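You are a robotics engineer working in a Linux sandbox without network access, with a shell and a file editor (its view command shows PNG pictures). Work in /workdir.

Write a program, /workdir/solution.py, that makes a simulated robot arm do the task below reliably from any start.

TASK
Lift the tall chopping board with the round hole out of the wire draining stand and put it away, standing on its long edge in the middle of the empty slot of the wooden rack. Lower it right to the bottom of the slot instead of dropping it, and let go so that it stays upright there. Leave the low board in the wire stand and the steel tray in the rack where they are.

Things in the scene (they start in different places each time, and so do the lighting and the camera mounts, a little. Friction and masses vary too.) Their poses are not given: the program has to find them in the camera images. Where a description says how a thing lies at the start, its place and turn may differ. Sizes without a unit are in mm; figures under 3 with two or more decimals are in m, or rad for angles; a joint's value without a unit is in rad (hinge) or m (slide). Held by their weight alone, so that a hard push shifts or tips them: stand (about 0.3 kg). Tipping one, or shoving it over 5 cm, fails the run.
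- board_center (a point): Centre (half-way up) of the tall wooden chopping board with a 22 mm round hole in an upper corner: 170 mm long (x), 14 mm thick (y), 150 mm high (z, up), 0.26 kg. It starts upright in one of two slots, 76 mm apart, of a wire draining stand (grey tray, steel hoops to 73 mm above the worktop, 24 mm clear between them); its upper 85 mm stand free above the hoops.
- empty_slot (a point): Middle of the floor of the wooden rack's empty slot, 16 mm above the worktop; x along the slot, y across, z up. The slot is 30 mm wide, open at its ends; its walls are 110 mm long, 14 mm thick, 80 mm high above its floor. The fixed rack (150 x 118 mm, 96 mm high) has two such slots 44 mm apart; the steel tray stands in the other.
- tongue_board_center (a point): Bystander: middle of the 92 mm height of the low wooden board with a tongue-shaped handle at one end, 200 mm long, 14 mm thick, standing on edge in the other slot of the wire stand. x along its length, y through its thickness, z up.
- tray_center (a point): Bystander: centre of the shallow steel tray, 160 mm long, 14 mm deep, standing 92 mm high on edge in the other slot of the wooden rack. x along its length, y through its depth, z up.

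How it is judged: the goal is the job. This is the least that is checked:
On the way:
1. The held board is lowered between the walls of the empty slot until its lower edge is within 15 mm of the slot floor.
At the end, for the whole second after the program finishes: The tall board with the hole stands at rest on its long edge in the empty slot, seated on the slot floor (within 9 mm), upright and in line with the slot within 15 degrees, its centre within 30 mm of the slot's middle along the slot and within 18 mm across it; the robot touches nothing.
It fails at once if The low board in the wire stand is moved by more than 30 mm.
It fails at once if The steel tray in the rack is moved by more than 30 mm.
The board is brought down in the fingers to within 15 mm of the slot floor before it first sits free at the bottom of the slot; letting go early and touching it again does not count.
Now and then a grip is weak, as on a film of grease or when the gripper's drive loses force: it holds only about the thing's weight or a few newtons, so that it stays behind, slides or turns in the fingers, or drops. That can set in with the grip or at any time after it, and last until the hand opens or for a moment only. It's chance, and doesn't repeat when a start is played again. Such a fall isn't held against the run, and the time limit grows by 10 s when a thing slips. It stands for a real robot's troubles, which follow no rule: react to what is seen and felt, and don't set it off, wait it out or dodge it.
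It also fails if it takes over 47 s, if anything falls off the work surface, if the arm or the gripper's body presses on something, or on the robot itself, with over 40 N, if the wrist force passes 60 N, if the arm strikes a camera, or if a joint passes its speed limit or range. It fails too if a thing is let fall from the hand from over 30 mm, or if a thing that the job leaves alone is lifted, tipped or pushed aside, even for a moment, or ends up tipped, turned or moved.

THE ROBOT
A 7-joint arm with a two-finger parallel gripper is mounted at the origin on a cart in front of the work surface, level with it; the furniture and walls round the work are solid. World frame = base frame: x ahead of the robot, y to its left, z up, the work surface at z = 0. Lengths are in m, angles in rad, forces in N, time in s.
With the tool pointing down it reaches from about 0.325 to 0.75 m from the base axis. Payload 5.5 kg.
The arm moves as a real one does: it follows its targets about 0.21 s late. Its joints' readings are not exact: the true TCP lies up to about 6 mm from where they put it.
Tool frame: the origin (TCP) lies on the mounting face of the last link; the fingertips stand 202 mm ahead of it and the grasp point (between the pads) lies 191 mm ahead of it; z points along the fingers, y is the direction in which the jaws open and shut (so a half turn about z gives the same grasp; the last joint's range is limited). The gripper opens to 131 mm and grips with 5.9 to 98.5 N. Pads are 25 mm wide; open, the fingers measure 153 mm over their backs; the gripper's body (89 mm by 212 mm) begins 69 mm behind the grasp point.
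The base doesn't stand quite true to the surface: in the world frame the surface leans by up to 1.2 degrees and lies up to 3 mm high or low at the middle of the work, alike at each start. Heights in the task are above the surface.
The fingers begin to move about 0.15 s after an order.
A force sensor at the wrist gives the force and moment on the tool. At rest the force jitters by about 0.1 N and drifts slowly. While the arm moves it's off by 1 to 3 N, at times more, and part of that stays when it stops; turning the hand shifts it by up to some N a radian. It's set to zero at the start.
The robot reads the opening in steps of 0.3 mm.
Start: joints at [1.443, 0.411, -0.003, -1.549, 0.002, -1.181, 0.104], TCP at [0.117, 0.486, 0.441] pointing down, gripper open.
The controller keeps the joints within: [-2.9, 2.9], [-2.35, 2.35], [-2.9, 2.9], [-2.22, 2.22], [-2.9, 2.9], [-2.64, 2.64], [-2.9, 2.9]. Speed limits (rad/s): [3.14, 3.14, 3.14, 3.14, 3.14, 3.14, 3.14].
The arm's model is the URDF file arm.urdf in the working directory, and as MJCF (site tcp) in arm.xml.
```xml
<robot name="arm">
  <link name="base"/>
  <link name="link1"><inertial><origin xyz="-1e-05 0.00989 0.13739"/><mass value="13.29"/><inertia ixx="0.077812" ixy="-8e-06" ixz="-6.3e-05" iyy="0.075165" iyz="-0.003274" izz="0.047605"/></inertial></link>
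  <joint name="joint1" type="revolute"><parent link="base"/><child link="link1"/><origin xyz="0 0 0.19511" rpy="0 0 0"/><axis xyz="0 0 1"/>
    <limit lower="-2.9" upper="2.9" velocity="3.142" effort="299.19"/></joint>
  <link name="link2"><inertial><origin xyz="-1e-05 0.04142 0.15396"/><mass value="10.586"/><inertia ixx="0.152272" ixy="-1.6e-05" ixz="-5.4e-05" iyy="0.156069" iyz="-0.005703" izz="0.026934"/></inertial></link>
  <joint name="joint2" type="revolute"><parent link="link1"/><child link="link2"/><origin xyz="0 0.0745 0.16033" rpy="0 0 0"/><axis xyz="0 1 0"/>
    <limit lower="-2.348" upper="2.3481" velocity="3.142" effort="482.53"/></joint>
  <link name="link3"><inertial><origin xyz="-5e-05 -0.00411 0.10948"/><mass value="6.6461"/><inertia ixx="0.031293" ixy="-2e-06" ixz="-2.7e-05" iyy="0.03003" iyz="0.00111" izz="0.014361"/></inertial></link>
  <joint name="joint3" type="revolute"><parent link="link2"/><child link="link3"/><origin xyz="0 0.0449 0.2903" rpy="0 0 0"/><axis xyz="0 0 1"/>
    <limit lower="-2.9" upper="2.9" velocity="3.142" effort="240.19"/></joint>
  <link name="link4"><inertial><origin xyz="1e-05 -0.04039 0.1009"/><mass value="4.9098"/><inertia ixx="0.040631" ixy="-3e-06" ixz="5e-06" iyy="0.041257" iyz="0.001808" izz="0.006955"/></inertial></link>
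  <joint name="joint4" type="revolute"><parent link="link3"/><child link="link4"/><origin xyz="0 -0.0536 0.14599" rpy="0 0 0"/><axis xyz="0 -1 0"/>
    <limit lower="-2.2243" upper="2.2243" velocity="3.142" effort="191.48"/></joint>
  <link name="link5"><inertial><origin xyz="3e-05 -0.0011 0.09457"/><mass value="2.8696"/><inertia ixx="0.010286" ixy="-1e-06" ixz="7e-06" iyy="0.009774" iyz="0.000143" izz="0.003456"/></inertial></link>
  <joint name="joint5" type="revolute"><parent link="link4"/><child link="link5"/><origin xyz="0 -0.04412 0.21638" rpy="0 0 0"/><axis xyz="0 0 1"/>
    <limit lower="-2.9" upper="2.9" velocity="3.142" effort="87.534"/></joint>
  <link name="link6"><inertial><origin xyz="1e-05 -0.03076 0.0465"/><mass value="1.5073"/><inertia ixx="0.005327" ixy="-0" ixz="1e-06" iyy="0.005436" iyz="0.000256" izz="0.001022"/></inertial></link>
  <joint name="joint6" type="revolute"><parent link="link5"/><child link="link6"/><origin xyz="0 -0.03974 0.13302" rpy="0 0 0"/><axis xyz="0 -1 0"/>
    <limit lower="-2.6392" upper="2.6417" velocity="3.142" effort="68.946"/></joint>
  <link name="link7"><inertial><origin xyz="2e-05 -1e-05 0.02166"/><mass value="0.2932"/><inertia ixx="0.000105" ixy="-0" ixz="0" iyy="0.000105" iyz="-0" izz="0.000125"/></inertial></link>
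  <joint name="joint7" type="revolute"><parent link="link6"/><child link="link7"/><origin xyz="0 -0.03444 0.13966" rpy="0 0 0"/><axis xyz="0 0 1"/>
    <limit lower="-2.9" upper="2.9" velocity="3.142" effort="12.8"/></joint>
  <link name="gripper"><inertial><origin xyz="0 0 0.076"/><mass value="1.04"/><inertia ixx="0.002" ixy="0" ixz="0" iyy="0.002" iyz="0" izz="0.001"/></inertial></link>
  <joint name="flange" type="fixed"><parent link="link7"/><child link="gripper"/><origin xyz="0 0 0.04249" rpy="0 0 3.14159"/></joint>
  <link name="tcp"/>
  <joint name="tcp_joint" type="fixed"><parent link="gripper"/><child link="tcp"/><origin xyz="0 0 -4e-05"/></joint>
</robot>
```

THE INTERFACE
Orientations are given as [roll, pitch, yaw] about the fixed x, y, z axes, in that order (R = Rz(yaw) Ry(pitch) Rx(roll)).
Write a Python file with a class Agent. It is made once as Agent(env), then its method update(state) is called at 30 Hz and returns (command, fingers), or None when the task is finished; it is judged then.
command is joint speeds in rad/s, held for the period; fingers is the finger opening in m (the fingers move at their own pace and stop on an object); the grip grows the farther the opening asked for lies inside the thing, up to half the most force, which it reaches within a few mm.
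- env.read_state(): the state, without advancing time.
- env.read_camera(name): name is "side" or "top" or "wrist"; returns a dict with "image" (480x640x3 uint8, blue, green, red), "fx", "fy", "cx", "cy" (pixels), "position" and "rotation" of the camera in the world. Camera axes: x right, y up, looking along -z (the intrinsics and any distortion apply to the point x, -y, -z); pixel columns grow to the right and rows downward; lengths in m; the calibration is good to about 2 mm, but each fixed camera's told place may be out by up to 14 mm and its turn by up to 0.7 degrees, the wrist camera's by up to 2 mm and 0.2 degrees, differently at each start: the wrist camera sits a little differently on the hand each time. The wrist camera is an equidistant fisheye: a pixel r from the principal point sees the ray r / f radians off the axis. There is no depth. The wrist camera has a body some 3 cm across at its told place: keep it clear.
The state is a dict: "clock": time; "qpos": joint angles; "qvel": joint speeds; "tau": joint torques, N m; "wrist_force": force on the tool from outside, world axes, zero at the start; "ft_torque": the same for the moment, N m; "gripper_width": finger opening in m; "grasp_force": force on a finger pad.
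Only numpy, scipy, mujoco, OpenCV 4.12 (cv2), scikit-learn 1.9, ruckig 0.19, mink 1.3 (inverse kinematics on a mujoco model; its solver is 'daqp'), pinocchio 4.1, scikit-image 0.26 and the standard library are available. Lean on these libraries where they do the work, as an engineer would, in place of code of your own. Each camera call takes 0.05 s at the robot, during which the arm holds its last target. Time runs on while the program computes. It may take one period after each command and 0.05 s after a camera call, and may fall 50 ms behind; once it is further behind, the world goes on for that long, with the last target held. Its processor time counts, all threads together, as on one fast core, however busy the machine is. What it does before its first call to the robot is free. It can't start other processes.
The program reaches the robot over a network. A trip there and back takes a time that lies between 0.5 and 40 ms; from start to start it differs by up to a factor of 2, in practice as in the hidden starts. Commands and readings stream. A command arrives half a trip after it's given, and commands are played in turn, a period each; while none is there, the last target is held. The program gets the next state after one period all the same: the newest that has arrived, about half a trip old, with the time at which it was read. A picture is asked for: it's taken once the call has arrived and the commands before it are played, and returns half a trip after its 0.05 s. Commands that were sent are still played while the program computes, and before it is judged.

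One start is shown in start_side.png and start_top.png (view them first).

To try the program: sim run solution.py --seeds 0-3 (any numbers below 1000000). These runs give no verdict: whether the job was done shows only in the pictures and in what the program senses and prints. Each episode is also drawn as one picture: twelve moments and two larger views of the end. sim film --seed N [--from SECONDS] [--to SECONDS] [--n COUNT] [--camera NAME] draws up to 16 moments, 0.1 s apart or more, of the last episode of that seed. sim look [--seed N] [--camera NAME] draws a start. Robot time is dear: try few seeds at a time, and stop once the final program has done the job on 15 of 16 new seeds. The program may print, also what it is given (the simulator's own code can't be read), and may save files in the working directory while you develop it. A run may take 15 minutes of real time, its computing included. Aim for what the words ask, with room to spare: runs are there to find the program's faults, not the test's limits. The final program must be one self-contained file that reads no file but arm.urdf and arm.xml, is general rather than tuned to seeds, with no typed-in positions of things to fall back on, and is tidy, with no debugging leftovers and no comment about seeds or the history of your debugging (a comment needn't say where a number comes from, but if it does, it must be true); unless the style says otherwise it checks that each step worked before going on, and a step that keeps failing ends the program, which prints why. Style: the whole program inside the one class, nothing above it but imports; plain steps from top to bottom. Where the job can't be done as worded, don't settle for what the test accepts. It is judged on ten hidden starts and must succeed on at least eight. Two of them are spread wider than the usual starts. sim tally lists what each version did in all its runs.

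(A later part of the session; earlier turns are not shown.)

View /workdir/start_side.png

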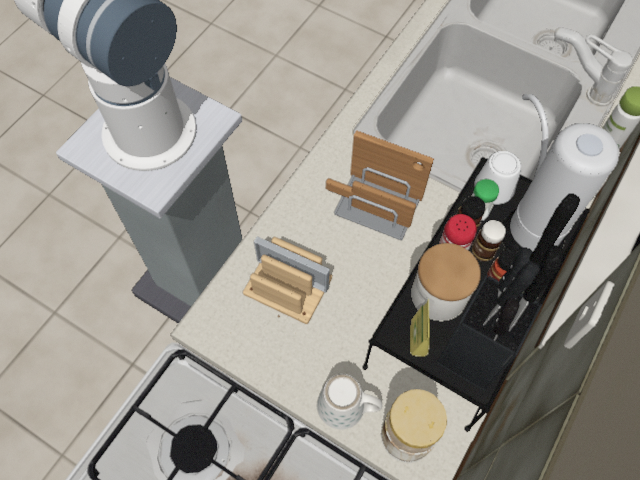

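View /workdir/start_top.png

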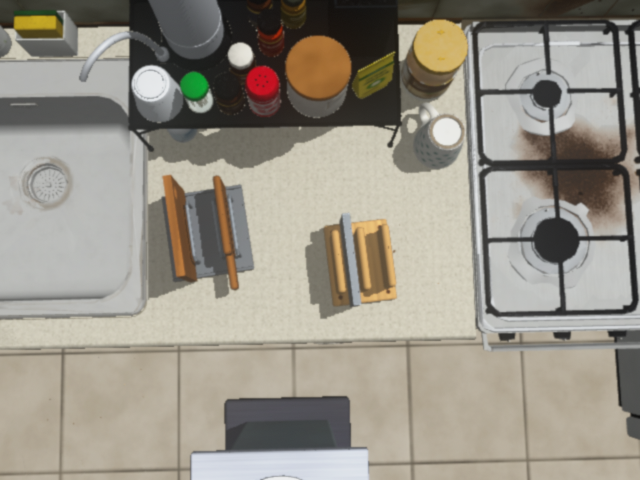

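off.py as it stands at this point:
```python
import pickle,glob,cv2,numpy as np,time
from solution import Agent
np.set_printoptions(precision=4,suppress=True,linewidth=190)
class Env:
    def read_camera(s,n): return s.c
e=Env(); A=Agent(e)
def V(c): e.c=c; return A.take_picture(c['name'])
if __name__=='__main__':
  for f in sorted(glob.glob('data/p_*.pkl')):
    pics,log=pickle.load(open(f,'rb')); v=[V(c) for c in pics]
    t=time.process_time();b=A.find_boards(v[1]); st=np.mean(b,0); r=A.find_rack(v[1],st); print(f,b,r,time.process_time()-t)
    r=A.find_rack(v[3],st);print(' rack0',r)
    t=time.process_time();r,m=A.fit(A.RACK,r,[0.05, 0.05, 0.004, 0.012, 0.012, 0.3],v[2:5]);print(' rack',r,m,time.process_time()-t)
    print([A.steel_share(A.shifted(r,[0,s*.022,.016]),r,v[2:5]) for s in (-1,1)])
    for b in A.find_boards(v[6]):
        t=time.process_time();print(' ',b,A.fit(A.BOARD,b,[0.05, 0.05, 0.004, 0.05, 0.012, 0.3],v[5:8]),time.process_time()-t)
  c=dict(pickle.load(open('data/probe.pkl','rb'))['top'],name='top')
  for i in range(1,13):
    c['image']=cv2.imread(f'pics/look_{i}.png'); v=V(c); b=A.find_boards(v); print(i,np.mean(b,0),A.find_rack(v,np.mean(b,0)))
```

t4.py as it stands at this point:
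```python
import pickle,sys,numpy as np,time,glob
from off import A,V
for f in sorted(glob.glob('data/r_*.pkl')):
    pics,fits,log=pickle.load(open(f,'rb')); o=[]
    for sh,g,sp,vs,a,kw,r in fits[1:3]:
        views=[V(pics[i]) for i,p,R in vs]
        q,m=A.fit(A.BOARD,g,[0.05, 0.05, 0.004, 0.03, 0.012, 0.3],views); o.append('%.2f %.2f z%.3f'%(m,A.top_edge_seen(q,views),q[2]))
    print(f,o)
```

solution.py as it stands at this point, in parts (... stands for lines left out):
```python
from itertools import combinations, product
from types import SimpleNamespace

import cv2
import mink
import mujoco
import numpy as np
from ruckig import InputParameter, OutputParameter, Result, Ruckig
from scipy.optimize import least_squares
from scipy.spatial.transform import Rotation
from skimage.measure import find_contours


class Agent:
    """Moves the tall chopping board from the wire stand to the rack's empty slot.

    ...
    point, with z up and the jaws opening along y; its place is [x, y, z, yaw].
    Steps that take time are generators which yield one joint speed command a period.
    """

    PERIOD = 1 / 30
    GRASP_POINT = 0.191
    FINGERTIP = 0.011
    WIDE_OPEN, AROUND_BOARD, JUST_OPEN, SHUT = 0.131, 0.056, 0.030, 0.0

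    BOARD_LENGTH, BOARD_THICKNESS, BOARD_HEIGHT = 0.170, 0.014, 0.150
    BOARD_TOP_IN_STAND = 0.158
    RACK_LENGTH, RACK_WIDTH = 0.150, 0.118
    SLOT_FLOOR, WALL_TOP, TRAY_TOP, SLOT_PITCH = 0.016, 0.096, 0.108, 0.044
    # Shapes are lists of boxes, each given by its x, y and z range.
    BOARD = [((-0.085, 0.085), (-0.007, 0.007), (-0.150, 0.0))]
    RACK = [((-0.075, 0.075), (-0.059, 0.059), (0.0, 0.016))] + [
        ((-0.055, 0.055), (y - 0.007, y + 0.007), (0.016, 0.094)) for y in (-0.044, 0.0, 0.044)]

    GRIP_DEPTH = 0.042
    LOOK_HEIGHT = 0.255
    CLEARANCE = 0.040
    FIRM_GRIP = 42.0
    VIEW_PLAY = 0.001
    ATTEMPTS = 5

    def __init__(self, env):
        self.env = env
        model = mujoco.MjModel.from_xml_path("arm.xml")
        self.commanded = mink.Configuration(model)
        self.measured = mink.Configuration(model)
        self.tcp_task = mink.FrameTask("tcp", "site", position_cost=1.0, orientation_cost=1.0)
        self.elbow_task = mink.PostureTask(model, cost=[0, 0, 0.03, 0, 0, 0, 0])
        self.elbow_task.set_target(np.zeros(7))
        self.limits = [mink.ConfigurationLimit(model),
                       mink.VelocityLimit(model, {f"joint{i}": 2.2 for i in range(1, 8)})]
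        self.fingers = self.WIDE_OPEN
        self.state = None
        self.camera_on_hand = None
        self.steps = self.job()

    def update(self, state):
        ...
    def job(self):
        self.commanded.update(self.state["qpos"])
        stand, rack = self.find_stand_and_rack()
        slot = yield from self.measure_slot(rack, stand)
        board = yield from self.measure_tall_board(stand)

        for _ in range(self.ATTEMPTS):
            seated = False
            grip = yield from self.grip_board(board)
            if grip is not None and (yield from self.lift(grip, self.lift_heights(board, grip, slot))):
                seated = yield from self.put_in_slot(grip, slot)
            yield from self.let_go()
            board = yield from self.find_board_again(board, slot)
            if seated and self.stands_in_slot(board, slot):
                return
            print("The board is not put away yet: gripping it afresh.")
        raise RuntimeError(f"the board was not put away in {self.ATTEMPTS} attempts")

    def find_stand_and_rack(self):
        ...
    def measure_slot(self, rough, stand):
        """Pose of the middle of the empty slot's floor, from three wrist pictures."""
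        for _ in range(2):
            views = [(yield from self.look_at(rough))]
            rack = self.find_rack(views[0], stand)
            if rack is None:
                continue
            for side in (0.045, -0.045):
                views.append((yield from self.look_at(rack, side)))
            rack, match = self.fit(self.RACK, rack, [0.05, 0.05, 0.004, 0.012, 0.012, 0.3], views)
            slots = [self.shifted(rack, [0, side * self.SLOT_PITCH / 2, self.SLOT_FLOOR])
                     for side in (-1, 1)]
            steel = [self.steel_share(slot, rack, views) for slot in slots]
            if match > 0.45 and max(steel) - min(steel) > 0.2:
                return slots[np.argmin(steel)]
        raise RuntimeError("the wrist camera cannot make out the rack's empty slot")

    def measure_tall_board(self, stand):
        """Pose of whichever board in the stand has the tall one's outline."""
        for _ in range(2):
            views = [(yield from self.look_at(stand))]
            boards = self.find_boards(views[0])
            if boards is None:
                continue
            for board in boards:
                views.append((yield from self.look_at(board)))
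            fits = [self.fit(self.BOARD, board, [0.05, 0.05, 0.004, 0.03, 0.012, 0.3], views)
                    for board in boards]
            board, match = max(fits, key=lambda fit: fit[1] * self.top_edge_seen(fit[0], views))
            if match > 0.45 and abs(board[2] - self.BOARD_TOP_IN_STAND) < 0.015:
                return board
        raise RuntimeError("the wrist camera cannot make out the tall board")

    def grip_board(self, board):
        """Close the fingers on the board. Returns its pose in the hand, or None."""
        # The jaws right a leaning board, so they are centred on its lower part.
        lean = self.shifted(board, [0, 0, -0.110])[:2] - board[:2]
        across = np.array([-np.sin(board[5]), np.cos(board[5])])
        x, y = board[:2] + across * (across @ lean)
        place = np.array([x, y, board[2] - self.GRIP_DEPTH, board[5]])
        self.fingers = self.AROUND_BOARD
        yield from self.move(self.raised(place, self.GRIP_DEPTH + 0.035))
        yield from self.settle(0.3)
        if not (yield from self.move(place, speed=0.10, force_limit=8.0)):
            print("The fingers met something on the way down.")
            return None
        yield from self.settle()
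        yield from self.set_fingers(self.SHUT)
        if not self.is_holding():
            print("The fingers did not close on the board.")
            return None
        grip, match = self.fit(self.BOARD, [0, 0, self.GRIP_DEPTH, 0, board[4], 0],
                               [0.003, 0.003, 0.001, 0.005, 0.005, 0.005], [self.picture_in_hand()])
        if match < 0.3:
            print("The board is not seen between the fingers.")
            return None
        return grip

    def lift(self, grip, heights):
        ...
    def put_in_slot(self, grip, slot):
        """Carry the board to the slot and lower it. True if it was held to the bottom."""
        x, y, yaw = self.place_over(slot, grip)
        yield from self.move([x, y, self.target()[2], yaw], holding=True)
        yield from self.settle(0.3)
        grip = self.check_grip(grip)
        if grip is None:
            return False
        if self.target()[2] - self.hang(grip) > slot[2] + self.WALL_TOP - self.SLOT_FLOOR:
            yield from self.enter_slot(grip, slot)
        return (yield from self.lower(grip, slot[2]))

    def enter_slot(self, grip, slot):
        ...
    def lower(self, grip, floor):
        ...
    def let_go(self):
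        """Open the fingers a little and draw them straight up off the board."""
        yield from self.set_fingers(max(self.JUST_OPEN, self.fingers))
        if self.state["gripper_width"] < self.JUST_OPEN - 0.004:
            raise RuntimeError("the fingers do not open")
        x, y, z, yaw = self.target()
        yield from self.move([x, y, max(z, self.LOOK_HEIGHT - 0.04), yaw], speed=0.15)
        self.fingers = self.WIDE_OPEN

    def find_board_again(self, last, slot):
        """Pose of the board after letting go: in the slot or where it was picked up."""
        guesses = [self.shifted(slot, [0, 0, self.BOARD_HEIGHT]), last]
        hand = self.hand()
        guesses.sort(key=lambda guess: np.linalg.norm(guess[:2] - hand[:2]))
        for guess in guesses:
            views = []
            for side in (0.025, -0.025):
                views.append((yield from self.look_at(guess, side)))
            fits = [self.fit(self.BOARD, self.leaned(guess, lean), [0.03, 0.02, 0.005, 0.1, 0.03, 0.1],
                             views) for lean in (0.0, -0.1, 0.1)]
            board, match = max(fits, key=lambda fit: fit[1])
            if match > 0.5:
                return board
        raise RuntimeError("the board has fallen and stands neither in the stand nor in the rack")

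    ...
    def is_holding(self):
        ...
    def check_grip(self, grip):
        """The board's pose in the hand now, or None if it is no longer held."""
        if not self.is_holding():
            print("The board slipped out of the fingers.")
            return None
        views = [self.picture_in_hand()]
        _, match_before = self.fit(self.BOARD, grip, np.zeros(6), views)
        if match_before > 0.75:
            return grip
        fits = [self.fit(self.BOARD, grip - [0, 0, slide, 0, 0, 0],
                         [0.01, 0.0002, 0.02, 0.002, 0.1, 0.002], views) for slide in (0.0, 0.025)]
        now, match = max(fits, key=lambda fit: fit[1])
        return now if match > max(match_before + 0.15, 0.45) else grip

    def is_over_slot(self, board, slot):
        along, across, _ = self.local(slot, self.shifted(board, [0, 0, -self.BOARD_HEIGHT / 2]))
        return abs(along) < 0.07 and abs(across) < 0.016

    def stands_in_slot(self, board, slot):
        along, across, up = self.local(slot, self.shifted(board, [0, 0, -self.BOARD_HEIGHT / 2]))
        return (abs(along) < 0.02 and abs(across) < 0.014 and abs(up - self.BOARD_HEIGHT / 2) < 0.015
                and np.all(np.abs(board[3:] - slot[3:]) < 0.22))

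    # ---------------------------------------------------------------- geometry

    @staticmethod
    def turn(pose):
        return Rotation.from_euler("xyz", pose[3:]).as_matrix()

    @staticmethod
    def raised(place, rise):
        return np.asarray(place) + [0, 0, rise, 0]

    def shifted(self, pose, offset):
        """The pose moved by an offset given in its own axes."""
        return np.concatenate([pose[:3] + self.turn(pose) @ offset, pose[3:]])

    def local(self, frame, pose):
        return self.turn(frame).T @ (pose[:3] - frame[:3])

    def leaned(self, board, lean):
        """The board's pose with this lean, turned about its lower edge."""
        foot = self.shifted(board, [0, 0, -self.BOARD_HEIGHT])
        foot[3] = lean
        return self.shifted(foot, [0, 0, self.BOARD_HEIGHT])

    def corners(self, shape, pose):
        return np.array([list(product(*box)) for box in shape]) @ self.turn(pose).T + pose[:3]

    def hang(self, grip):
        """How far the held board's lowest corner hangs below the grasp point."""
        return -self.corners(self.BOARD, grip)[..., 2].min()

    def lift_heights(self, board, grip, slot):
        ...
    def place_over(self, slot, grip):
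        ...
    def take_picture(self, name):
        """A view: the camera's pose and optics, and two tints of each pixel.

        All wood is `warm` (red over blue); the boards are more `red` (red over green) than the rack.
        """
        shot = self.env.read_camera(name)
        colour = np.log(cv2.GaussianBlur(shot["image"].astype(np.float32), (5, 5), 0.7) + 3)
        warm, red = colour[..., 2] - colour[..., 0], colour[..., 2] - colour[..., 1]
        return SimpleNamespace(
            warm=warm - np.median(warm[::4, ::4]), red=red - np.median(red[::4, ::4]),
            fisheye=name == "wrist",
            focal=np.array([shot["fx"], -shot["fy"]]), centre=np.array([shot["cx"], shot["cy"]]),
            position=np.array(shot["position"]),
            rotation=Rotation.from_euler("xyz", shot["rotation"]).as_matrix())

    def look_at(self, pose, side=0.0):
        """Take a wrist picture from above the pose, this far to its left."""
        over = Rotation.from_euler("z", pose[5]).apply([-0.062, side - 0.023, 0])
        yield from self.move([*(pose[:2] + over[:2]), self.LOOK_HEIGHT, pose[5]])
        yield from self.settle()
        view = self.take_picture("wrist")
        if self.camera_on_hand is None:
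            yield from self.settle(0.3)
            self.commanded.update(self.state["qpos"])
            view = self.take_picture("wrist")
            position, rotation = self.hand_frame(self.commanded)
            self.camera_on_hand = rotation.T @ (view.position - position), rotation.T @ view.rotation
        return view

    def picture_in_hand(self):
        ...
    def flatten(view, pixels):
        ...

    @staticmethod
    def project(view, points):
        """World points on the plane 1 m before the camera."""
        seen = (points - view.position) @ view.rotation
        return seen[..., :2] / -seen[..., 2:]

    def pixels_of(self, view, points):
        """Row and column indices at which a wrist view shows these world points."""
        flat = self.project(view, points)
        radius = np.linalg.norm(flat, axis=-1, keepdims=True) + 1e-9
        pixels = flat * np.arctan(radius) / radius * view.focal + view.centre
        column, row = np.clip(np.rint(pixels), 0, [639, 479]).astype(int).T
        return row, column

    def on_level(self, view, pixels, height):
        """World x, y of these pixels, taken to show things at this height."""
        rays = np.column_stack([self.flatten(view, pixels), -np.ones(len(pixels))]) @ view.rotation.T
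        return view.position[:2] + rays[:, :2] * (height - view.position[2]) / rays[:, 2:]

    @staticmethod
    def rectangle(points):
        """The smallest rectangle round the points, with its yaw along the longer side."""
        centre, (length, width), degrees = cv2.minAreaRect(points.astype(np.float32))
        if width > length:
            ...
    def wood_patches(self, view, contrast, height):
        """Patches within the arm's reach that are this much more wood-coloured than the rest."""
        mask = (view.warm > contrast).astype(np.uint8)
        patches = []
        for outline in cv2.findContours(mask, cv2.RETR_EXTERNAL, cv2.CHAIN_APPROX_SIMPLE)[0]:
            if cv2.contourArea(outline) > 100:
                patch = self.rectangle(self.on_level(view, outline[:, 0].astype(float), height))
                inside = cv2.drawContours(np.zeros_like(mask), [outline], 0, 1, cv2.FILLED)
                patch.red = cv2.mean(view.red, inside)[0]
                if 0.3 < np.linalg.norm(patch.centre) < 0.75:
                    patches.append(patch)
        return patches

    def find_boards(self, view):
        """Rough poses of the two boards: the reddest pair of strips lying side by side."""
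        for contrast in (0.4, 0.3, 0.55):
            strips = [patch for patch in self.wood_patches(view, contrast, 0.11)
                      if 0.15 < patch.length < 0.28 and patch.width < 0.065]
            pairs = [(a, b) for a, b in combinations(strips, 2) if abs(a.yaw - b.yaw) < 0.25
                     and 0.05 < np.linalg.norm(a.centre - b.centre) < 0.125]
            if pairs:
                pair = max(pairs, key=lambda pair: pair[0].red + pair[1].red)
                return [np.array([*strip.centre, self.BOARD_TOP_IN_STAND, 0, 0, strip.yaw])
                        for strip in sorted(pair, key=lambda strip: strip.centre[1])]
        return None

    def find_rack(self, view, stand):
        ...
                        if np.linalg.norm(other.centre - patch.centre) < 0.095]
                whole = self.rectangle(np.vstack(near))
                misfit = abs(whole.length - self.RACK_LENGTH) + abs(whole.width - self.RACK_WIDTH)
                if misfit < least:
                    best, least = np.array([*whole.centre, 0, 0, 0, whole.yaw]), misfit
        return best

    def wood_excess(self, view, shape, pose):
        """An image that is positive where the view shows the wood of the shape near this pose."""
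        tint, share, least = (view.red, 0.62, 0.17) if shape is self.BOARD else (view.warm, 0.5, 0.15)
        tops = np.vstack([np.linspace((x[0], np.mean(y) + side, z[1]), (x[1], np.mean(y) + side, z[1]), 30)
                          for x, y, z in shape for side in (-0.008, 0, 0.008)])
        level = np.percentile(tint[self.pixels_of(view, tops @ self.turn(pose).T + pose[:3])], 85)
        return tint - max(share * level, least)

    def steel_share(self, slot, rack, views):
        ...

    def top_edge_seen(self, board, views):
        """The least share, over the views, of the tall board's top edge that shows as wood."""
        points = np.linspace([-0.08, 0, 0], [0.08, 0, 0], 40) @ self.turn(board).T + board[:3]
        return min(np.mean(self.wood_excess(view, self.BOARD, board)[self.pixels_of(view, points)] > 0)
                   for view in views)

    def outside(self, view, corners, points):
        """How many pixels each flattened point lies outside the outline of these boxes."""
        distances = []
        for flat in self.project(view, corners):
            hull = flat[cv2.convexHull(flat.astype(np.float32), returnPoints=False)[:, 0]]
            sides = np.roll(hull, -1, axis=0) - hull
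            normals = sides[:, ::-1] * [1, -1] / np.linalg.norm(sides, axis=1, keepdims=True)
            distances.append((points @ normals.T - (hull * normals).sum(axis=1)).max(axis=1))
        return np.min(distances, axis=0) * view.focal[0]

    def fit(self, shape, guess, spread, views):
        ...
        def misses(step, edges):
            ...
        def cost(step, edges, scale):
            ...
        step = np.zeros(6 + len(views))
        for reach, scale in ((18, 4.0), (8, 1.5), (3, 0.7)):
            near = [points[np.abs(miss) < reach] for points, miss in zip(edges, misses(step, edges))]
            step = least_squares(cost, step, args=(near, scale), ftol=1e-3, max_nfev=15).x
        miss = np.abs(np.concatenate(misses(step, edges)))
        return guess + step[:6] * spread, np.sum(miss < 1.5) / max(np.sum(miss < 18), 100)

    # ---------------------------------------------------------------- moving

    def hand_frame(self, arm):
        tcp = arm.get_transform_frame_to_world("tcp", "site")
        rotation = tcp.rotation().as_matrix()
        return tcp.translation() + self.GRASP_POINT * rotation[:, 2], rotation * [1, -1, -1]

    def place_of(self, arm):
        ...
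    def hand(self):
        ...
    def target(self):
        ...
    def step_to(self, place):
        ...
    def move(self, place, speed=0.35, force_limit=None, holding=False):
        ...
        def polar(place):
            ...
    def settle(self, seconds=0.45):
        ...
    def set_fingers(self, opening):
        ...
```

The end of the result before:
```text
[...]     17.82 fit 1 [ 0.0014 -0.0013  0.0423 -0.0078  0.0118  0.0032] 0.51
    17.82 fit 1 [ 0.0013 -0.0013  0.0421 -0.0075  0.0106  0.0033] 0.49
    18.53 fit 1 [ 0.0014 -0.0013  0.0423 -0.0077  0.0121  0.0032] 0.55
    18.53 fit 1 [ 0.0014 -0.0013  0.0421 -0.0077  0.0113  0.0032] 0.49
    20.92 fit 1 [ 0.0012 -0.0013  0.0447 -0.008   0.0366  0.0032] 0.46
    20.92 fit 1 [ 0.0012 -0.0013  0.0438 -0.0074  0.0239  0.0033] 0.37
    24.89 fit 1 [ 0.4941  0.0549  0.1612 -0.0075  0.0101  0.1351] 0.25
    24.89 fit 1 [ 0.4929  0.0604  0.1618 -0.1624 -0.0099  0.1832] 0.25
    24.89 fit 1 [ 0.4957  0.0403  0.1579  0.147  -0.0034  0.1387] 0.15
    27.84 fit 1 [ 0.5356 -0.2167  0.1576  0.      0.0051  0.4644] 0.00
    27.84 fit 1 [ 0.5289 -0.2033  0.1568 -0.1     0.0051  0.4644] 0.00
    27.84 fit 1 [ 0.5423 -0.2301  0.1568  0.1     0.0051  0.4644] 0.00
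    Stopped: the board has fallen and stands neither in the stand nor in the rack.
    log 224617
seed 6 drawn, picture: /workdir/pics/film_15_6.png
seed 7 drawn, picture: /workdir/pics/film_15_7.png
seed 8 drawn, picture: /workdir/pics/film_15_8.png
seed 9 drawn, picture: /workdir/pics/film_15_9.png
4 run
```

```bash
cd /workdir; cat > t5.py <<'E'
import pickle,sys,cv2,numpy as np
from off import A,V
rows=[[],[],[],[]]
for t,ks in (('224617',(8,14,16)),('285634',(4,12)),('876431',(8,))):
  pics,fits,log=pickle.load(open(f'data/r_{t}.pkl','rb'))
  for k in ks:
   for i,p,R in fits[k][3]:
    v=V(pics[i]);v.position=p;v.rotation=R
    cm=lambda a:cv2.applyColorMap(np.clip(a*255,0,255).astype('u1'),cv2.COLORMAP_TURBO)
    ex=A.wood_excess(v,A.BOARD,fits[k][1])
    for r,x in zip(rows,(pics[i]['image'],cm(v.warm/1.0),cm(v.red/.5),cm((ex>0)*.7))): r.append(x[30:330,240:420])
cv2.imwrite('z.png',cv2.resize(np.vstack([np.hstack(r) for r in rows]),None,fx=1.2,fy=1.2))
E
python t5.py
```

View /workdir/z.png

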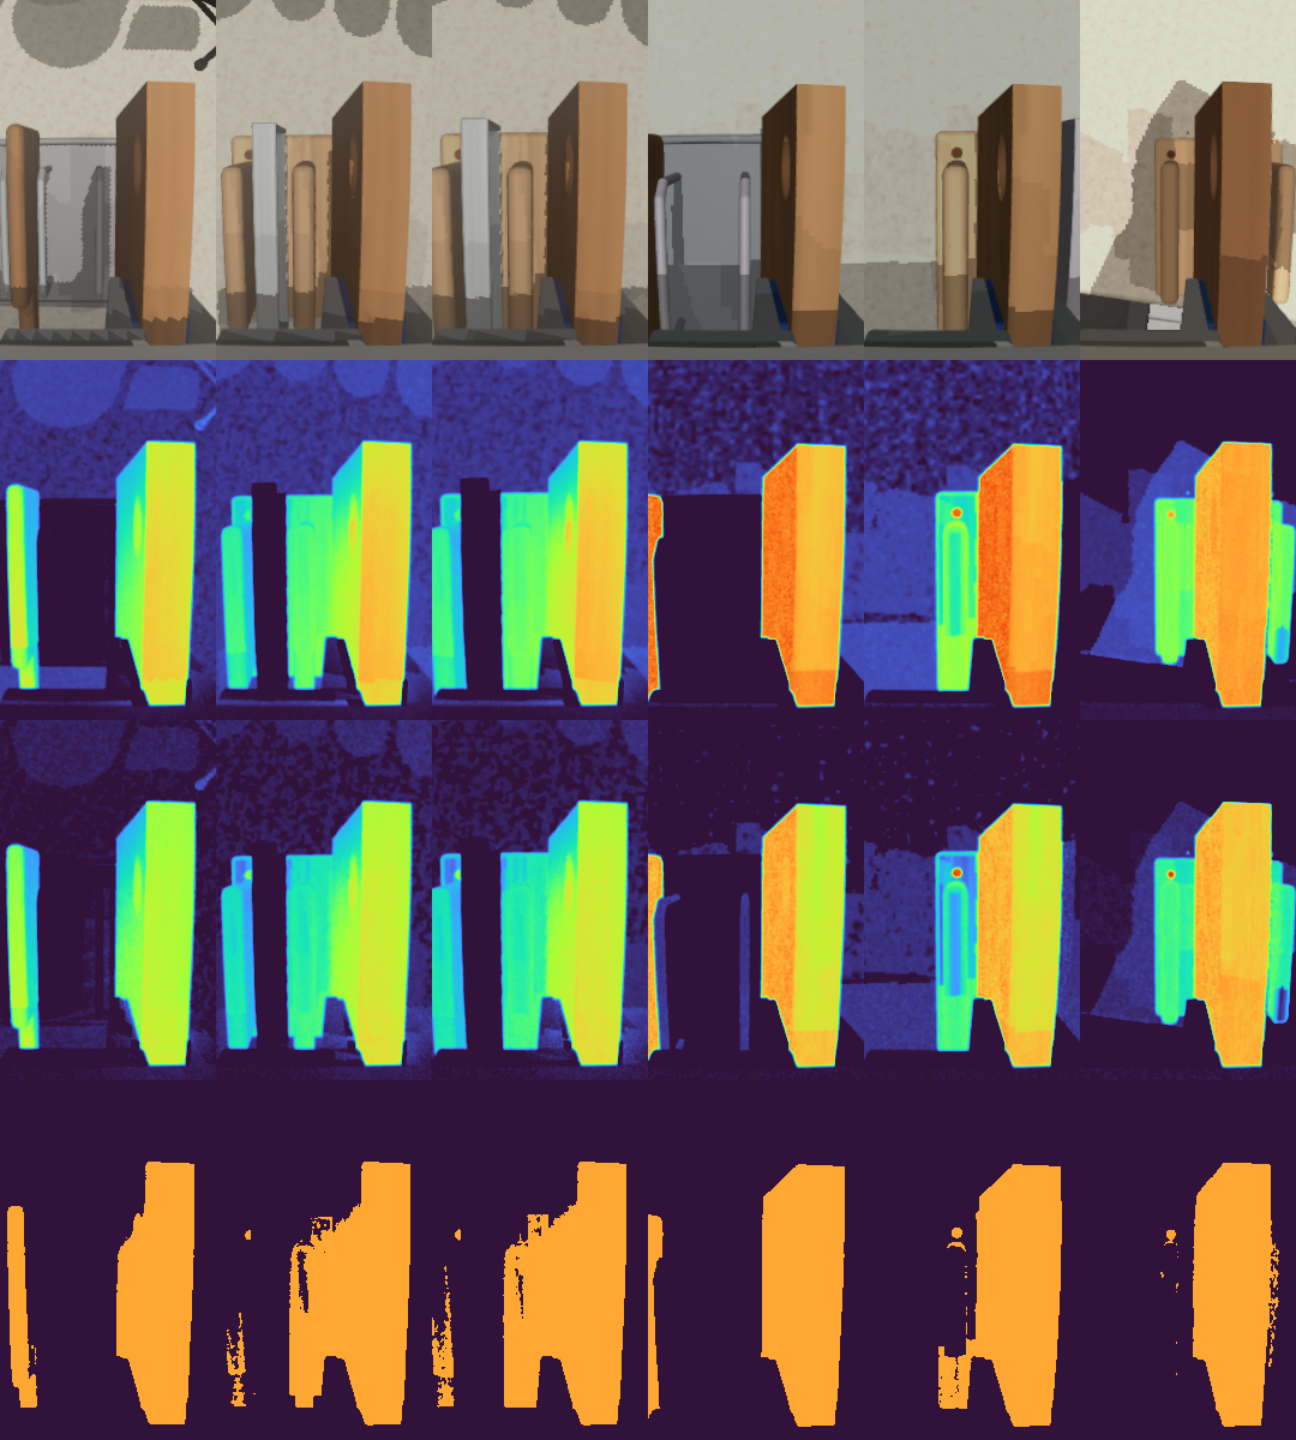

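```bash
cd /workdir; cp solution.py v2_solution.txt; python - <<'E'
s=open('solution.py').read()
def between(a,b,new):
    global s
    i=s.index(a); j=s.index(b,i); s=s[:i]+new+s[j:]
def rep(a,b):
    global s
    assert a in s,a; s=s.replace(a,b)
rep("from scipy.spatial.transform","from scipy.spatial import KDTree\nfrom scipy.spatial.transform")
rep("self.fit(self.RACK, rack, [0.05, 0.05, 0.004, 0.012, 0.012, 0.3], views)","self.fit_rack(rack, views)")
between("            fits = [self.fit(self.BOARD, board, [0.05","        raise RuntimeError(\"the wrist camera cannot make out the tall",'''            fits = [self.fit_board([self.shifted(board, [along, across, 0]) for along, across
                                    in product((-0.006, 0, 0.006), np.linspace(-0.008, 0.008, 7))],
                                   [0.02, 0.02, 0.004, 0.03, 0.012, 0.05], views) for board in boards]
            board, match = max(fits, key=lambda fit: fit[1] * self.top_edge_seen(fit[0], views))
            if match > 0.45 and self.top_edge_seen(board, views) > 0.6:
                return board
''')
rep('''self.fit(self.BOARD, [0, 0, self.GRIP_DEPTH, 0, board[4], 0],
                               [0.003, 0.003, 0.001, 0.005, 0.005, 0.005], [self.picture_in_hand()])
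        if match < 0.3:''','''self.fit_board(
            [np.array([along, across, depth, 0, board[4], 0])
             for along, across in product((-0.002, 0, 0.002), (-0.002, -0.001, 0, 0.001, 0.002))],
            [0.003, 0.003, 0.002, 0.005, 0.005, 0.005], [self.picture_in_hand()])
        if match < 0.45:''')
rep("def grip_board(self, board):","def grip_board(self, board, slot):")
rep("self.grip_board(board)","self.grip_board(board, slot)")
between("        # The jaws right a leaning","        yield from self.settle(0.3)",'''        # In the rack a shallower grip keeps the open fingers well above the tray.
        depth = self.GRIP_DEPTH - (0.012 if self.is_over_slot(board, slot) else 0)
        # The jaws right a leaning board, so they are centred on its lower part.
        across = np.array([-np.sin(board[5]), np.cos(board[5])])
        lean = across @ (self.shifted(board, [0, 0, -0.110]) - board)[:2]
        place = np.array([*(board[:2] + lean * across), board[2] - depth, board[5]])
        self.fingers = self.AROUND_BOARD + 2 * abs(lean)
        yield from self.move(self.raised(place, depth + 0.035))
''')
rep("0.131, 0.056,","0.131, 0.050,")
between("            fits = [self.fit(self.BOARD, self.leaned(","        raise RuntimeError(\"the board has fallen",'''            tries = [self.leaned(self.shifted(guess, [along, across, 0]), lean) for along, across, lean
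                     in product((-0.008, 0, 0.008), np.linspace(-0.01, 0.01, 7), np.linspace(-0.2, 0.2, 11))]
            board, match = self.fit_board(tries, [0.02, 0.01, 0.005, 0.05, 0.02, 0.05], views)
            if match > 0.45 and self.top_edge_seen(board, views) > 0.6:
                return board
''')
between("        _, match_before = self.fit(","    def is_over_slot",'''        match_before = self.edge_match(grip, views)
        if match_before > 0.8:
            return grip
        tries = [self.swung(grip, slide, swing) for slide, swing
                 in product(np.linspace(-0.006, 0.045, 18), np.linspace(-0.12, 0.12, 5))]
        now, match = self.fit_board(tries, [0.005, 0.0002, 0.005, 0.002, 0.05, 0.002], views)
        return now if match > max(match_before + 0.15, 0.5) else grip

''')
rep("    def corners(",'''    def swung(self, grip, slide, swing):
        """The held board's pose after sliding down and turning about the grasp point."""
        position = Rotation.from_euler("y", swing).apply(grip[:3] - [0, 0, slide])
        return np.concatenate([position, grip[3:] + [0, swing, 0]])

    def corners(''')
rep('''the camera's pose and optics, and two tints of each pixel.

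        All wood is `warm` (red over blue); the boards are more `red` (red over green) than the rack.
        """''','''the camera's pose and optics, the edges, and how wood-coloured each pixel is."""''')
between("        colour = np.log(","            focal=",'''        image = cv2.GaussianBlur(shot["image"].astype(np.float32), (5, 5), 0.7)
        wood = np.log((image[..., 2] + 3) / (image[..., 0] + 3))
        return SimpleNamespace(
            wood=wood - np.median(wood[::4, ::4]), edges=self.edge_tree(image), fisheye=name == "wrist",
''')
rep("    def look_at(",'''    @staticmethod
    def edge_key(pixels, normals):
        """Edge points as keys that are near only if both place and direction are alike."""
        twice = 2 * np.arctan2(normals[:, 1], normals[:, 0])
        return np.column_stack([pixels, 3 * np.cos(twice), 3 * np.sin(twice)])

    def edge_tree(self, image):
        gradient = np.stack([cv2.Sobel(image, -1, 1, 0), cv2.Sobel(image, -1, 0, 1)]).mean(axis=-1)
        rows, columns = np.nonzero(cv2.Canny(*gradient.astype(np.int16), 16, 32, L2gradient=True))
        return KDTree(self.edge_key(np.column_stack([columns, rows]), gradient[:, rows, columns].T))

    def look_at(''')
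between("    def pixels_of(","    def on_level(",'''    def pixels_of(self, view, points):
        """The (column, row) at which a wrist view shows each of these world points."""
        flat = self.project(view, points)
        radius = np.linalg.norm(flat, axis=-1, keepdims=True) + 1e-9
        return flat * np.arctan(radius) / radius * view.focal + view.centre

    def wood_at(self, view, pose, points):
        """How wood-coloured the view is at these points, given in the pose's axes."""
        pixels = self.pixels_of(view, self.placed(pose, points))
        column, row = np.clip(np.rint(pixels), 0, np.array(view.wood.shape[::-1]) - 1).astype(int).T
        return view.wood[row, column]

''')
rep('''    def corners(self, shape, pose):
        return np.array([list(product(*box)) for box in shape]) @ self.turn(pose).T + pose[:3]''','''    def placed(self, pose, points):
        return np.asarray(points) @ self.turn(pose).T + pose[:3]''')
rep("-self.corners(self.BOARD, grip)[..., 2].min()","-self.placed(grip, list(product(*self.BOARD)))[:, 2].min()")
rep('''    # Shapes are lists of boxes, each given by its x, y and z range.
    BOARD = [((-0.085, 0.085), (-0.007, 0.007), (-0.150, 0.0))]''','''    # Boxes, each given by its x, y and z range.
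    BOARD = ((-0.085, 0.085), (-0.007, 0.007), (-0.150, 0.0))''')
rep("view.warm > contrast","view.wood > contrast")
rep("patch.red = cv2.mean(view.red,","patch.wood = cv2.mean(view.wood,")
rep("pair[0].red + pair[1].red","pair[0].wood + pair[1].wood")
between("    def wood_excess(","    def outside(",'''    def rack_threshold(self, view, rack):
        """The wood colour half-way between the rack's and its surroundings'."""
        grid = list(product(np.linspace(-0.05, 0.05, 15), np.linspace(-0.05, 0.05, 15), [self.WALL_TOP]))
        return max(np.percentile(self.wood_at(view, rack, grid), 85) / 2, 0.15)

    def steel_share(self, slot, rack, views):
        """The share of the slot's mouth, at the tray's height, that is not wood-coloured."""
        grid = list(product(np.linspace(-0.04, 0.04, 9), np.linspace(-0.011, 0.011, 12),
                            [self.TRAY_TOP - self.SLOT_FLOOR]))
        return np.mean([self.wood_at(view, slot, grid) < self.rack_threshold(view, rack) for view in views])

    def top_edge_seen(self, board, views):
        """The least share, over the views, of the tall board's top edge that shows as wood."""
        points = np.linspace([-0.08, 0, 0], [0.08, 0, 0], 40)
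        return min(np.mean(self.wood_at(view, board, points) > 0.3) for view in views)

''')
between("    def fit(","    # ---------------------------------------------------------------- moving",'''    def fit_rack(self, guess, views):
        """Fit the rack's outline to the wood. Returns its pose and the share of outline explained."""
        spread = np.array([0.05, 0.05, 0.004, 0.012, 0.012, 0.3])
        boxes = [list(product(*box)) for box in self.RACK]
        outlines = [self.flatten(view, np.vstack(find_contours(
            view.wood, self.rack_threshold(view, guess)))[::3, ::-1]) for view in views]

        def misses(step, outlines):
            corners = self.placed(guess + step[:6] * spread, boxes)
            return [self.outside(view, corners + play, points)
                    for view, play, points in zip(views, self.play(step[6:], views), outlines)]

        def cost(step, outlines, scale):
            return self.robust(np.concatenate(misses(step, outlines)) / scale, step)

        step = np.zeros(6 + len(views))
        for reach, scale in ((18, 4.0), (8, 1.5), (3, 0.7)):
            near = [points[np.abs(miss) < reach] for points, miss in zip(outlines, misses(step, outlines))]
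            step = least_squares(cost, step, args=(near, scale), ftol=1e-3, max_nfev=15).x
        miss = np.abs(np.concatenate(misses(step, outlines)))
        return guess + step[:6] * spread, np.sum(miss < 1.5) / max(np.sum(miss < 18), 100)

    def play(self, steps, views):
        """Sideways shifts of the views against each other, which play in the joints causes."""
        return [(step - steps.mean()) * self.VIEW_PLAY * view.rotation[:, 0]
                for step, view in zip(steps, views)]

    @staticmethod
    def robust(misses, step):
        """Residuals in which stray points count little and the step from the guess costs."""
        return np.concatenate([np.sign(misses) * np.sqrt(np.log1p(misses ** 2)), 2 * step])

    def sample_board_edges(self):
        """Points on the board's edges, the edges' directions and the normals of the faces there."""
        samples, axes = [], np.eye(3)
        for axis, count in enumerate((28, 6, 7)):
            a, b = (axis + 1) % 3, (axis + 2) % 3
            for i, j, at in product((0, 1), (0, 1), np.linspace(*self.BOARD[axis], count + 4)[2:-2]):
                point = at * axes[axis] + self.BOARD[a][i] * axes[a] + self.BOARD[b][j] * axes[b]
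                samples.append([point, axes[axis], (2 * i - 1) * axes[a], (2 * j - 1) * axes[b]])
        samples = np.array(samples)
        return samples[:, 0], samples[:, 1], samples[:, 2:]

    def pair_edges(self, board, view, play=0.0):
        """The board's visible edge points, their normals in the picture and the nearest edges there."""
        points, directions, faces = self.board_edges
        turn = self.turn(board)
        eye = turn.T @ (view.position - board[:3])
        pixels, ahead = self.pixels_of(
            view, np.stack([points, points + 0.001 * directions]) @ turn.T + board[:3] + play)
        seen = (np.einsum("nfk,nk->nf", faces, eye - points).max(axis=1) > 0) & (pixels[:, 1] < self.LAST_ROW)
        normals = (ahead - pixels)[seen, ::-1] * [1, -1]
        normals /= np.linalg.norm(normals, axis=1, keepdims=True)
        distance, index = view.edges.query(self.edge_key(pixels[seen], normals))
        return SimpleNamespace(points=points[seen], normals=normals, distance=distance,
                               found=view.edges.data[index, :2])

    def edge_match(self, board, views, tolerance=2.0):
        """The share of the board's visible edges that have an edge of the pictures this near."""
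        distance = np.concatenate([self.pair_edges(board, view).distance for view in views])
        return np.sum(np.clip(2 - 2 * distance / (1.5 * tolerance), 0, 1)) / max(len(distance), 30)

    def fit_board(self, guesses, spread, views):
        """Fit the board's edges to the pictures', starting from the best of the guesses.

        `spread` says how far each figure of a guess may be out. Returns the pose and its match.
        """
        guess = max(guesses, key=lambda guess: self.edge_match(guess, views, 3.0))

        def cost(step, pairs, scale):
            board = guess + step[:6] * spread
            misses = [(self.pixels_of(view, self.placed(board, pair.points) + play) - pair.found) * pair.normals
                      for view, play, pair in zip(views, self.play(step[6:], views), pairs)]
            return self.robust(np.vstack(misses).sum(axis=1) / scale, step)

        step = np.zeros(6 + len(views))
        for scale in (3.0, 2.0, 1.0, 0.7):
            pairs = [self.pair_edges(guess + step[:6] * spread, view, play)
                     for view, play in zip(views, self.play(step[6:], views))]
            step = least_squares(cost, step, args=(pairs, scale), ftol=1e-3, max_nfev=10).x
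        board = guess + step[:6] * spread
        return board, self.edge_match(board, views)

''')
rep("    VIEW_PLAY = 0.001\n","    VIEW_PLAY = 0.001\n    LAST_ROW = 295  # below it the gripper fills the wrist picture\n")
rep("        self.fingers = self.WIDE_OPEN\n        self.state","        self.board_edges = self.sample_board_edges()\n        self.fingers = self.WIDE_OPEN\n        self.state")
open('solution.py','w').write(s)
E
cat > t6.py <<'E'
import pickle,sys,numpy as np,time,glob
from itertools import product
from off import A,V
for f in sorted(glob.glob('data/r_*.pkl')):
    pics,fits,log=pickle.load(open(f,'rb')); print(f)
    def VS(k):
        o=[]
        for i,p,R in fits[k][3]:
            v=V(pics[i]);v.position=p;v.rotation=R;o.append(v)
        return o
    t=time.process_time();vs=VS(0);t1=time.process_time()-t
    r,m=A.fit_rack(fits[0][1],vs);print('  rack',r,'%.2f'%m,'pic %.3f'%(t1/3))
    slots=[A.shifted(r,[0,s*.022,.016]) for s in(-1,1)];slot=slots[np.argmin([A.steel_share(s,r,vs) for s in slots])]
    vs=VS(1)
    for k in(1,2):
        t=time.process_time()
        q,m=A.fit_board([A.shifted(fits[k][1],[a,b,0]) for a,b in product((-.006,0,.006),np.linspace(-.008,.008,7))],[0.02, 0.02, 0.004, 0.03, 0.012, 0.05],vs)
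        print('  surv',q,'%.2f %.2f'%(m,A.top_edge_seen(q,vs)),'was',fits[k][-1][0],'%.2fs'%(time.process_time()-t))
    g,m=A.fit_board([np.array([a,b,.042,0,0,0]) for a,b in product((-.002,0,.002),(-.002,-.001,0,.001,.002))],[0.003, 0.003, 0.002, 0.005, 0.005, 0.005],VS(3));print('  grip',g,'%.2f'%m)
    o=[];seen=set()
    for k in range(4,len(fits)):
        i=fits[k][3][0][0]
        if i in seen: continue
        seen.add(i); vs=VS(k); t=time.process_time()
        if len(vs)==1:
            g2=g+[0,0,.025,0,0,0]
            q,m=A.fit_board([A.swung(g2,a,b) for a,b in product(np.linspace(-0.006, 0.045, 18), np.linspace(-0.12, 0.12, 5))],[0.005, 0.0002, 0.005, 0.002, 0.05, 0.002],vs)
            o.append('%.2f/%.2f dz%.1f p%.3f'%(A.edge_match(g,vs),m,(q[2]-g[2])*1e3,q[4]-g[4]))
        else:
            for gs in (A.shifted(slot,[0,0,.15]),):
                q,m=A.fit_board([A.leaned(A.shifted(gs,[a,b,0]),l) for a,b,l in product((-0.008, 0, 0.008), np.linspace(-0.01, 0.01, 7), np.linspace(-0.2, 0.2, 11))],[0.02, 0.01, 0.005, 0.05, 0.02, 0.05],vs)
                print('  final',(A.local(slot,A.shifted(q,[0,0,-.15]))*1e3).round(1),q[3:]-slot[3:],'%.2f %.2f'%(m,A.top_edge_seen(q,vs)),'%.2fs'%(time.process_time()-t))
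    print('  ',o)
E
python t6.py
```

```text
data/r_224617.pkl
  rack [ 0.4919  0.0715 -0.0081 -0.0242 -0.0011  0.1376] 0.77 pic 0.077
  surv [ 0.535  -0.2158  0.1586 -0.0004  0.0045  0.465 ] 0.92 1.00 was [ 0.5351 -0.2157  0.1576 -0.0075  0.0051  0.4644] 0.19s
  surv [ 0.4932 -0.1575  0.1487  0.0067 -0.0187  0.4852] 0.57 0.00 was [ 0.4882 -0.1542  0.158   0.037  -0.0013  0.4687] 0.22s
  grip [ 0.0014 -0.001   0.0424 -0.0034  0.0017 -0.0003] 0.91
  final [ 0.7 12.2  1.5] [ 0.0758  0.0003 -0.0044] 0.70 1.00 0.60s
  final [-1.8  2.5  2.8] [-0.0053  0.0006 -0.0021] 0.63 1.00 0.56s
   ['0.89/0.92 dz0.6 p0.007', '0.92/0.93 dz0.9 p0.007', '0.88/0.90 dz0.6 p0.007', '0.88/0.88 dz1.0 p0.007', '0.90/0.91 dz1.1 p0.010', '0.86/0.86 dz1.4 p0.005']
data/r_285634.pkl
  rack [ 0.4726 -0.2326 -0.0036 -0.0147  0.0012 -0.0624] 0.73 pic 0.060
  surv [ 0.4752  0.0796  0.1551 -0.0169 -0.0011 -0.0022] 0.97 1.00 was [ 0.4749  0.0793  0.1526 -0.0289 -0.0023 -0.0009] 0.23s
  surv [ 0.4484  0.1491  0.1565 -0.0134 -0.0064  0.001 ] 0.54 0.00 was [ 0.4588  0.1519  0.1572  0.02   -0.     -0.0263] 0.24s
  grip [ 0.0003 -0.0013  0.044   0.0059 -0.0002 -0.0006] 0.91
  final [-1.7  1.7  6. ] [-0.0081  0.0022 -0.0016] 1.00 1.00 0.61s
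   ['0.91/0.91 dz0.4 p-0.003', '0.90/0.90 dz0.2 p-0.002', '0.90/0.90 dz0.5 p-0.003', '0.89/0.89 dz0.2 p-0.004', '0.91/0.92 dz0.5 p-0.003', '0.90/0.91 dz0.2 p0.000']
data/r_322676.pkl
  rack [ 0.5395 -0.2315 -0.0055 -0.0188 -0.0013 -0.2099] 0.81 pic 0.064
  surv [ 0.4833  0.0091  0.1532 -0.0171 -0.0028 -0.2611] 0.93 1.00 was [ 0.4829  0.0091  0.1514 -0.0294 -0.0004 -0.2599] 0.22s
  surv [ 0.4848  0.0735  0.1566 -0.001  -0.0044 -0.2629] 0.53 0.00 was [ 0.4966  0.0801  0.1566  0.0189 -0.0008 -0.2744] 0.21s
  grip [-0.     -0.0005  0.043   0.0012 -0.0002  0.0004] 0.85
  final [-1.  -0.1  5.2] [ 0.0073 -0.0009 -0.0003] 0.90 1.00 0.58s
   ['0.85/0.86 dz0.9 p-0.009', '0.83/0.81 dz0.3 p-0.010', '0.84/0.84 dz0.4 p-0.008', '0.85/0.87 dz1.2 p0.001']
data/r_352392.pkl
  rack [ 0.4391  0.0281 -0.0084 -0.0219 -0.0008 -0.1373] 0.77 pic 0.053
  surv [ 0.5608 -0.1973  0.1548 -0.0039 -0.0056  0.1883] 0.55 0.00 was [ 0.5505 -0.1974  0.1581 -0.0389  0.0005  0.2081] 0.23s
  surv [ 0.5474 -0.1196  0.1568 -0.0191  0.0058  0.1797] 0.95 1.00 was [ 0.5474 -0.1195  0.1541 -0.0134  0.0104  0.1808] 0.21s
  grip [ 0.0022  0.0003  0.0431 -0.0075  0.001   0.0009] 0.80
  final [-0.8 -1.   4.2] [-0.001  0.001 -0.001] 0.96 1.00 0.55s
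   ['0.81/0.84 dz1.0 p0.006', '0.85/0.89 dz1.3 p0.010', '0.87/0.87 dz0.5 p0.004', '0.85/0.85 dz0.6 p0.004', '0.85/0.84 dz0.3 p0.004', '0.85/0.86 dz0.6 p0.004']
data/r_441740.pkl
  rack [ 0.4381  0.0256 -0.0102 -0.0206 -0.0042 -0.1081] 0.62 pic 0.057
  surv [ 0.4701 -0.2516  0.1579 -0.0027 -0.0019 -0.1018] 0.57 0.00 was [ 0.461  -0.2381  0.1576 -0.0937 -0.0026 -0.1008] 0.25s
  surv [ 0.4845 -0.1739  0.1561 -0.0182  0.002  -0.1041] 0.96 1.00 was [ 0.4845 -0.1737  0.1547 -0.0139  0.0016 -0.103 ] 0.21s
  grip [ 0.0013 -0.0008  0.043  -0.0029  0.0004 -0.0007] 0.87
  final [ 0.  -0.7  6.5] [-0.0149  0.0031 -0.0016] 0.94 1.00 0.57s
   ['0.84/0.86 dz0.4 p-0.001', '0.88/0.90 dz0.7 p-0.000', '0.87/0.89 dz1.0 p0.001', '0.88/0.89 dz1.2 p0.001']
data/r_529078.pkl
  rack [ 0.5163 -0.1323 -0.0057 -0.0207 -0.0035 -0.2063] 0.79 pic 0.058
  surv [ 0.5504  0.0776  0.154  -0.0145 -0.0025 -0.2655] 0.93 1.00 was [ 0.5503  0.0775  0.1532 -0.0286 -0.0099 -0.2651] 0.17s
  surv [ 0.577   0.1452  0.1575  0.004   0.0027 -0.2665] 0.56 0.00 was [ 0.5685  0.1462  0.1547  0.0372 -0.0005 -0.2866] 0.24s
  grip [-0.0005 -0.001   0.0433  0.0032 -0.002   0.0012] 0.89
  final [0.  0.7 4.4] [-0.0142 -0.0012 -0.0016] 0.99 1.00 0.54s
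   ['0.89/0.90 dz-0.0 p-0.005', '0.88/0.89 dz-0.2 p-0.006', '0.90/0.90 dz-0.2 p-0.009', '0.90/0.91 dz0.2 p-0.002']
data/r_529861.pkl
  rack [ 0.4347  0.1291 -0.0086 -0.0186 -0.0014  0.2244] 0.76 pic 0.056
  surv [ 0.4728 -0.2014  0.1591 -0.0237 -0.0041 -0.3714] 0.93 1.00 was [ 0.4731 -0.2014  0.1593 -0.0381  0.0012 -0.3738] 0.23s
  surv [ 0.4734 -0.1237  0.1599  0.0104  0.0042 -0.3712] 0.52 0.00 was [ 0.4736 -0.1242  0.1567  0.0134 -0.0052 -0.3707] 0.26s
  grip [ 0.0002  0.0012  0.0422  0.0026 -0.0007 -0.0007] 0.90
  final [0.5 0.  3.4] [ 0.0009  0.0006 -0.003 ] 0.95 1.00 0.60s
   ['0.91/0.91 dz0.2 p-0.002', '0.91/0.91 dz0.0 p-0.002', '0.91/0.92 dz1.0 p-0.005', '0.92/0.92 dz-0.1 p0.005']
data/r_876431.pkl
  rack [ 0.4319 -0.2423 -0.0051 -0.0193  0.0073  0.1437] 0.62 pic 0.062
  surv [ 0.5759  0.0616  0.1592  0.0062  0.0089 -0.0167] 0.54 0.00 was [ 0.5738  0.0627  0.1617 -0.0243  0.0012 -0.0026] 0.22s
  surv [ 0.5738  0.1417  0.1536 -0.0185  0.0012 -0.0087] 0.98 1.00 was [ 0.5737  0.1415  0.1503 -0.0097  0.0006 -0.0108] 0.20s
  grip [ 0.0011  0.0002  0.0429 -0.0064 -0.      0.0004] 0.89
  final [-1.4 -0.5  6.8] [-0.006   0.0006 -0.0047] 0.94 1.00 0.64s
   ['0.86/0.85 dz0.6 p0.003', '0.90/0.89 dz0.6 p0.002', '0.90/0.89 dz0.7 p0.001', '0.91/0.90 dz1.0 p0.003', '0.89/0.89 dz0.3 p-0.003', '0.86/0.84 dz1.0 p0.010']
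data/r_888762.pkl
  rack [ 0.5611  0.096  -0.0077 -0.0212  0.0043  0.0411] 0.76 pic 0.051
  surv [ 0.5324 -0.2099  0.1655  0.0134 -0.0011 -0.2801] 0.55 0.00 was [ 0.5329 -0.1985  0.1587 -0.0737 -0.0001 -0.2647] 0.24s
  surv [ 0.5404 -0.1289  0.1574 -0.0152 -0.0003 -0.2652] 0.94 0.93 was [ 0.5401 -0.1289  0.157  -0.0114  0.0003 -0.2639] 0.16s
  grip [ 0.0015 -0.0004  0.0427 -0.0018 -0.0002  0.0006] 0.89
  final [-0.2 -0.4  4.5] [ 0.0111 -0.0005 -0.    ] 0.85 1.00 0.56s
   ['0.85/0.87 dz0.2 p-0.007', '0.81/0.84 dz1.5 p0.001', '0.77/0.77 dz0.7 p-0.000', '0.74/0.75 dz0.6 p-0.000']
```

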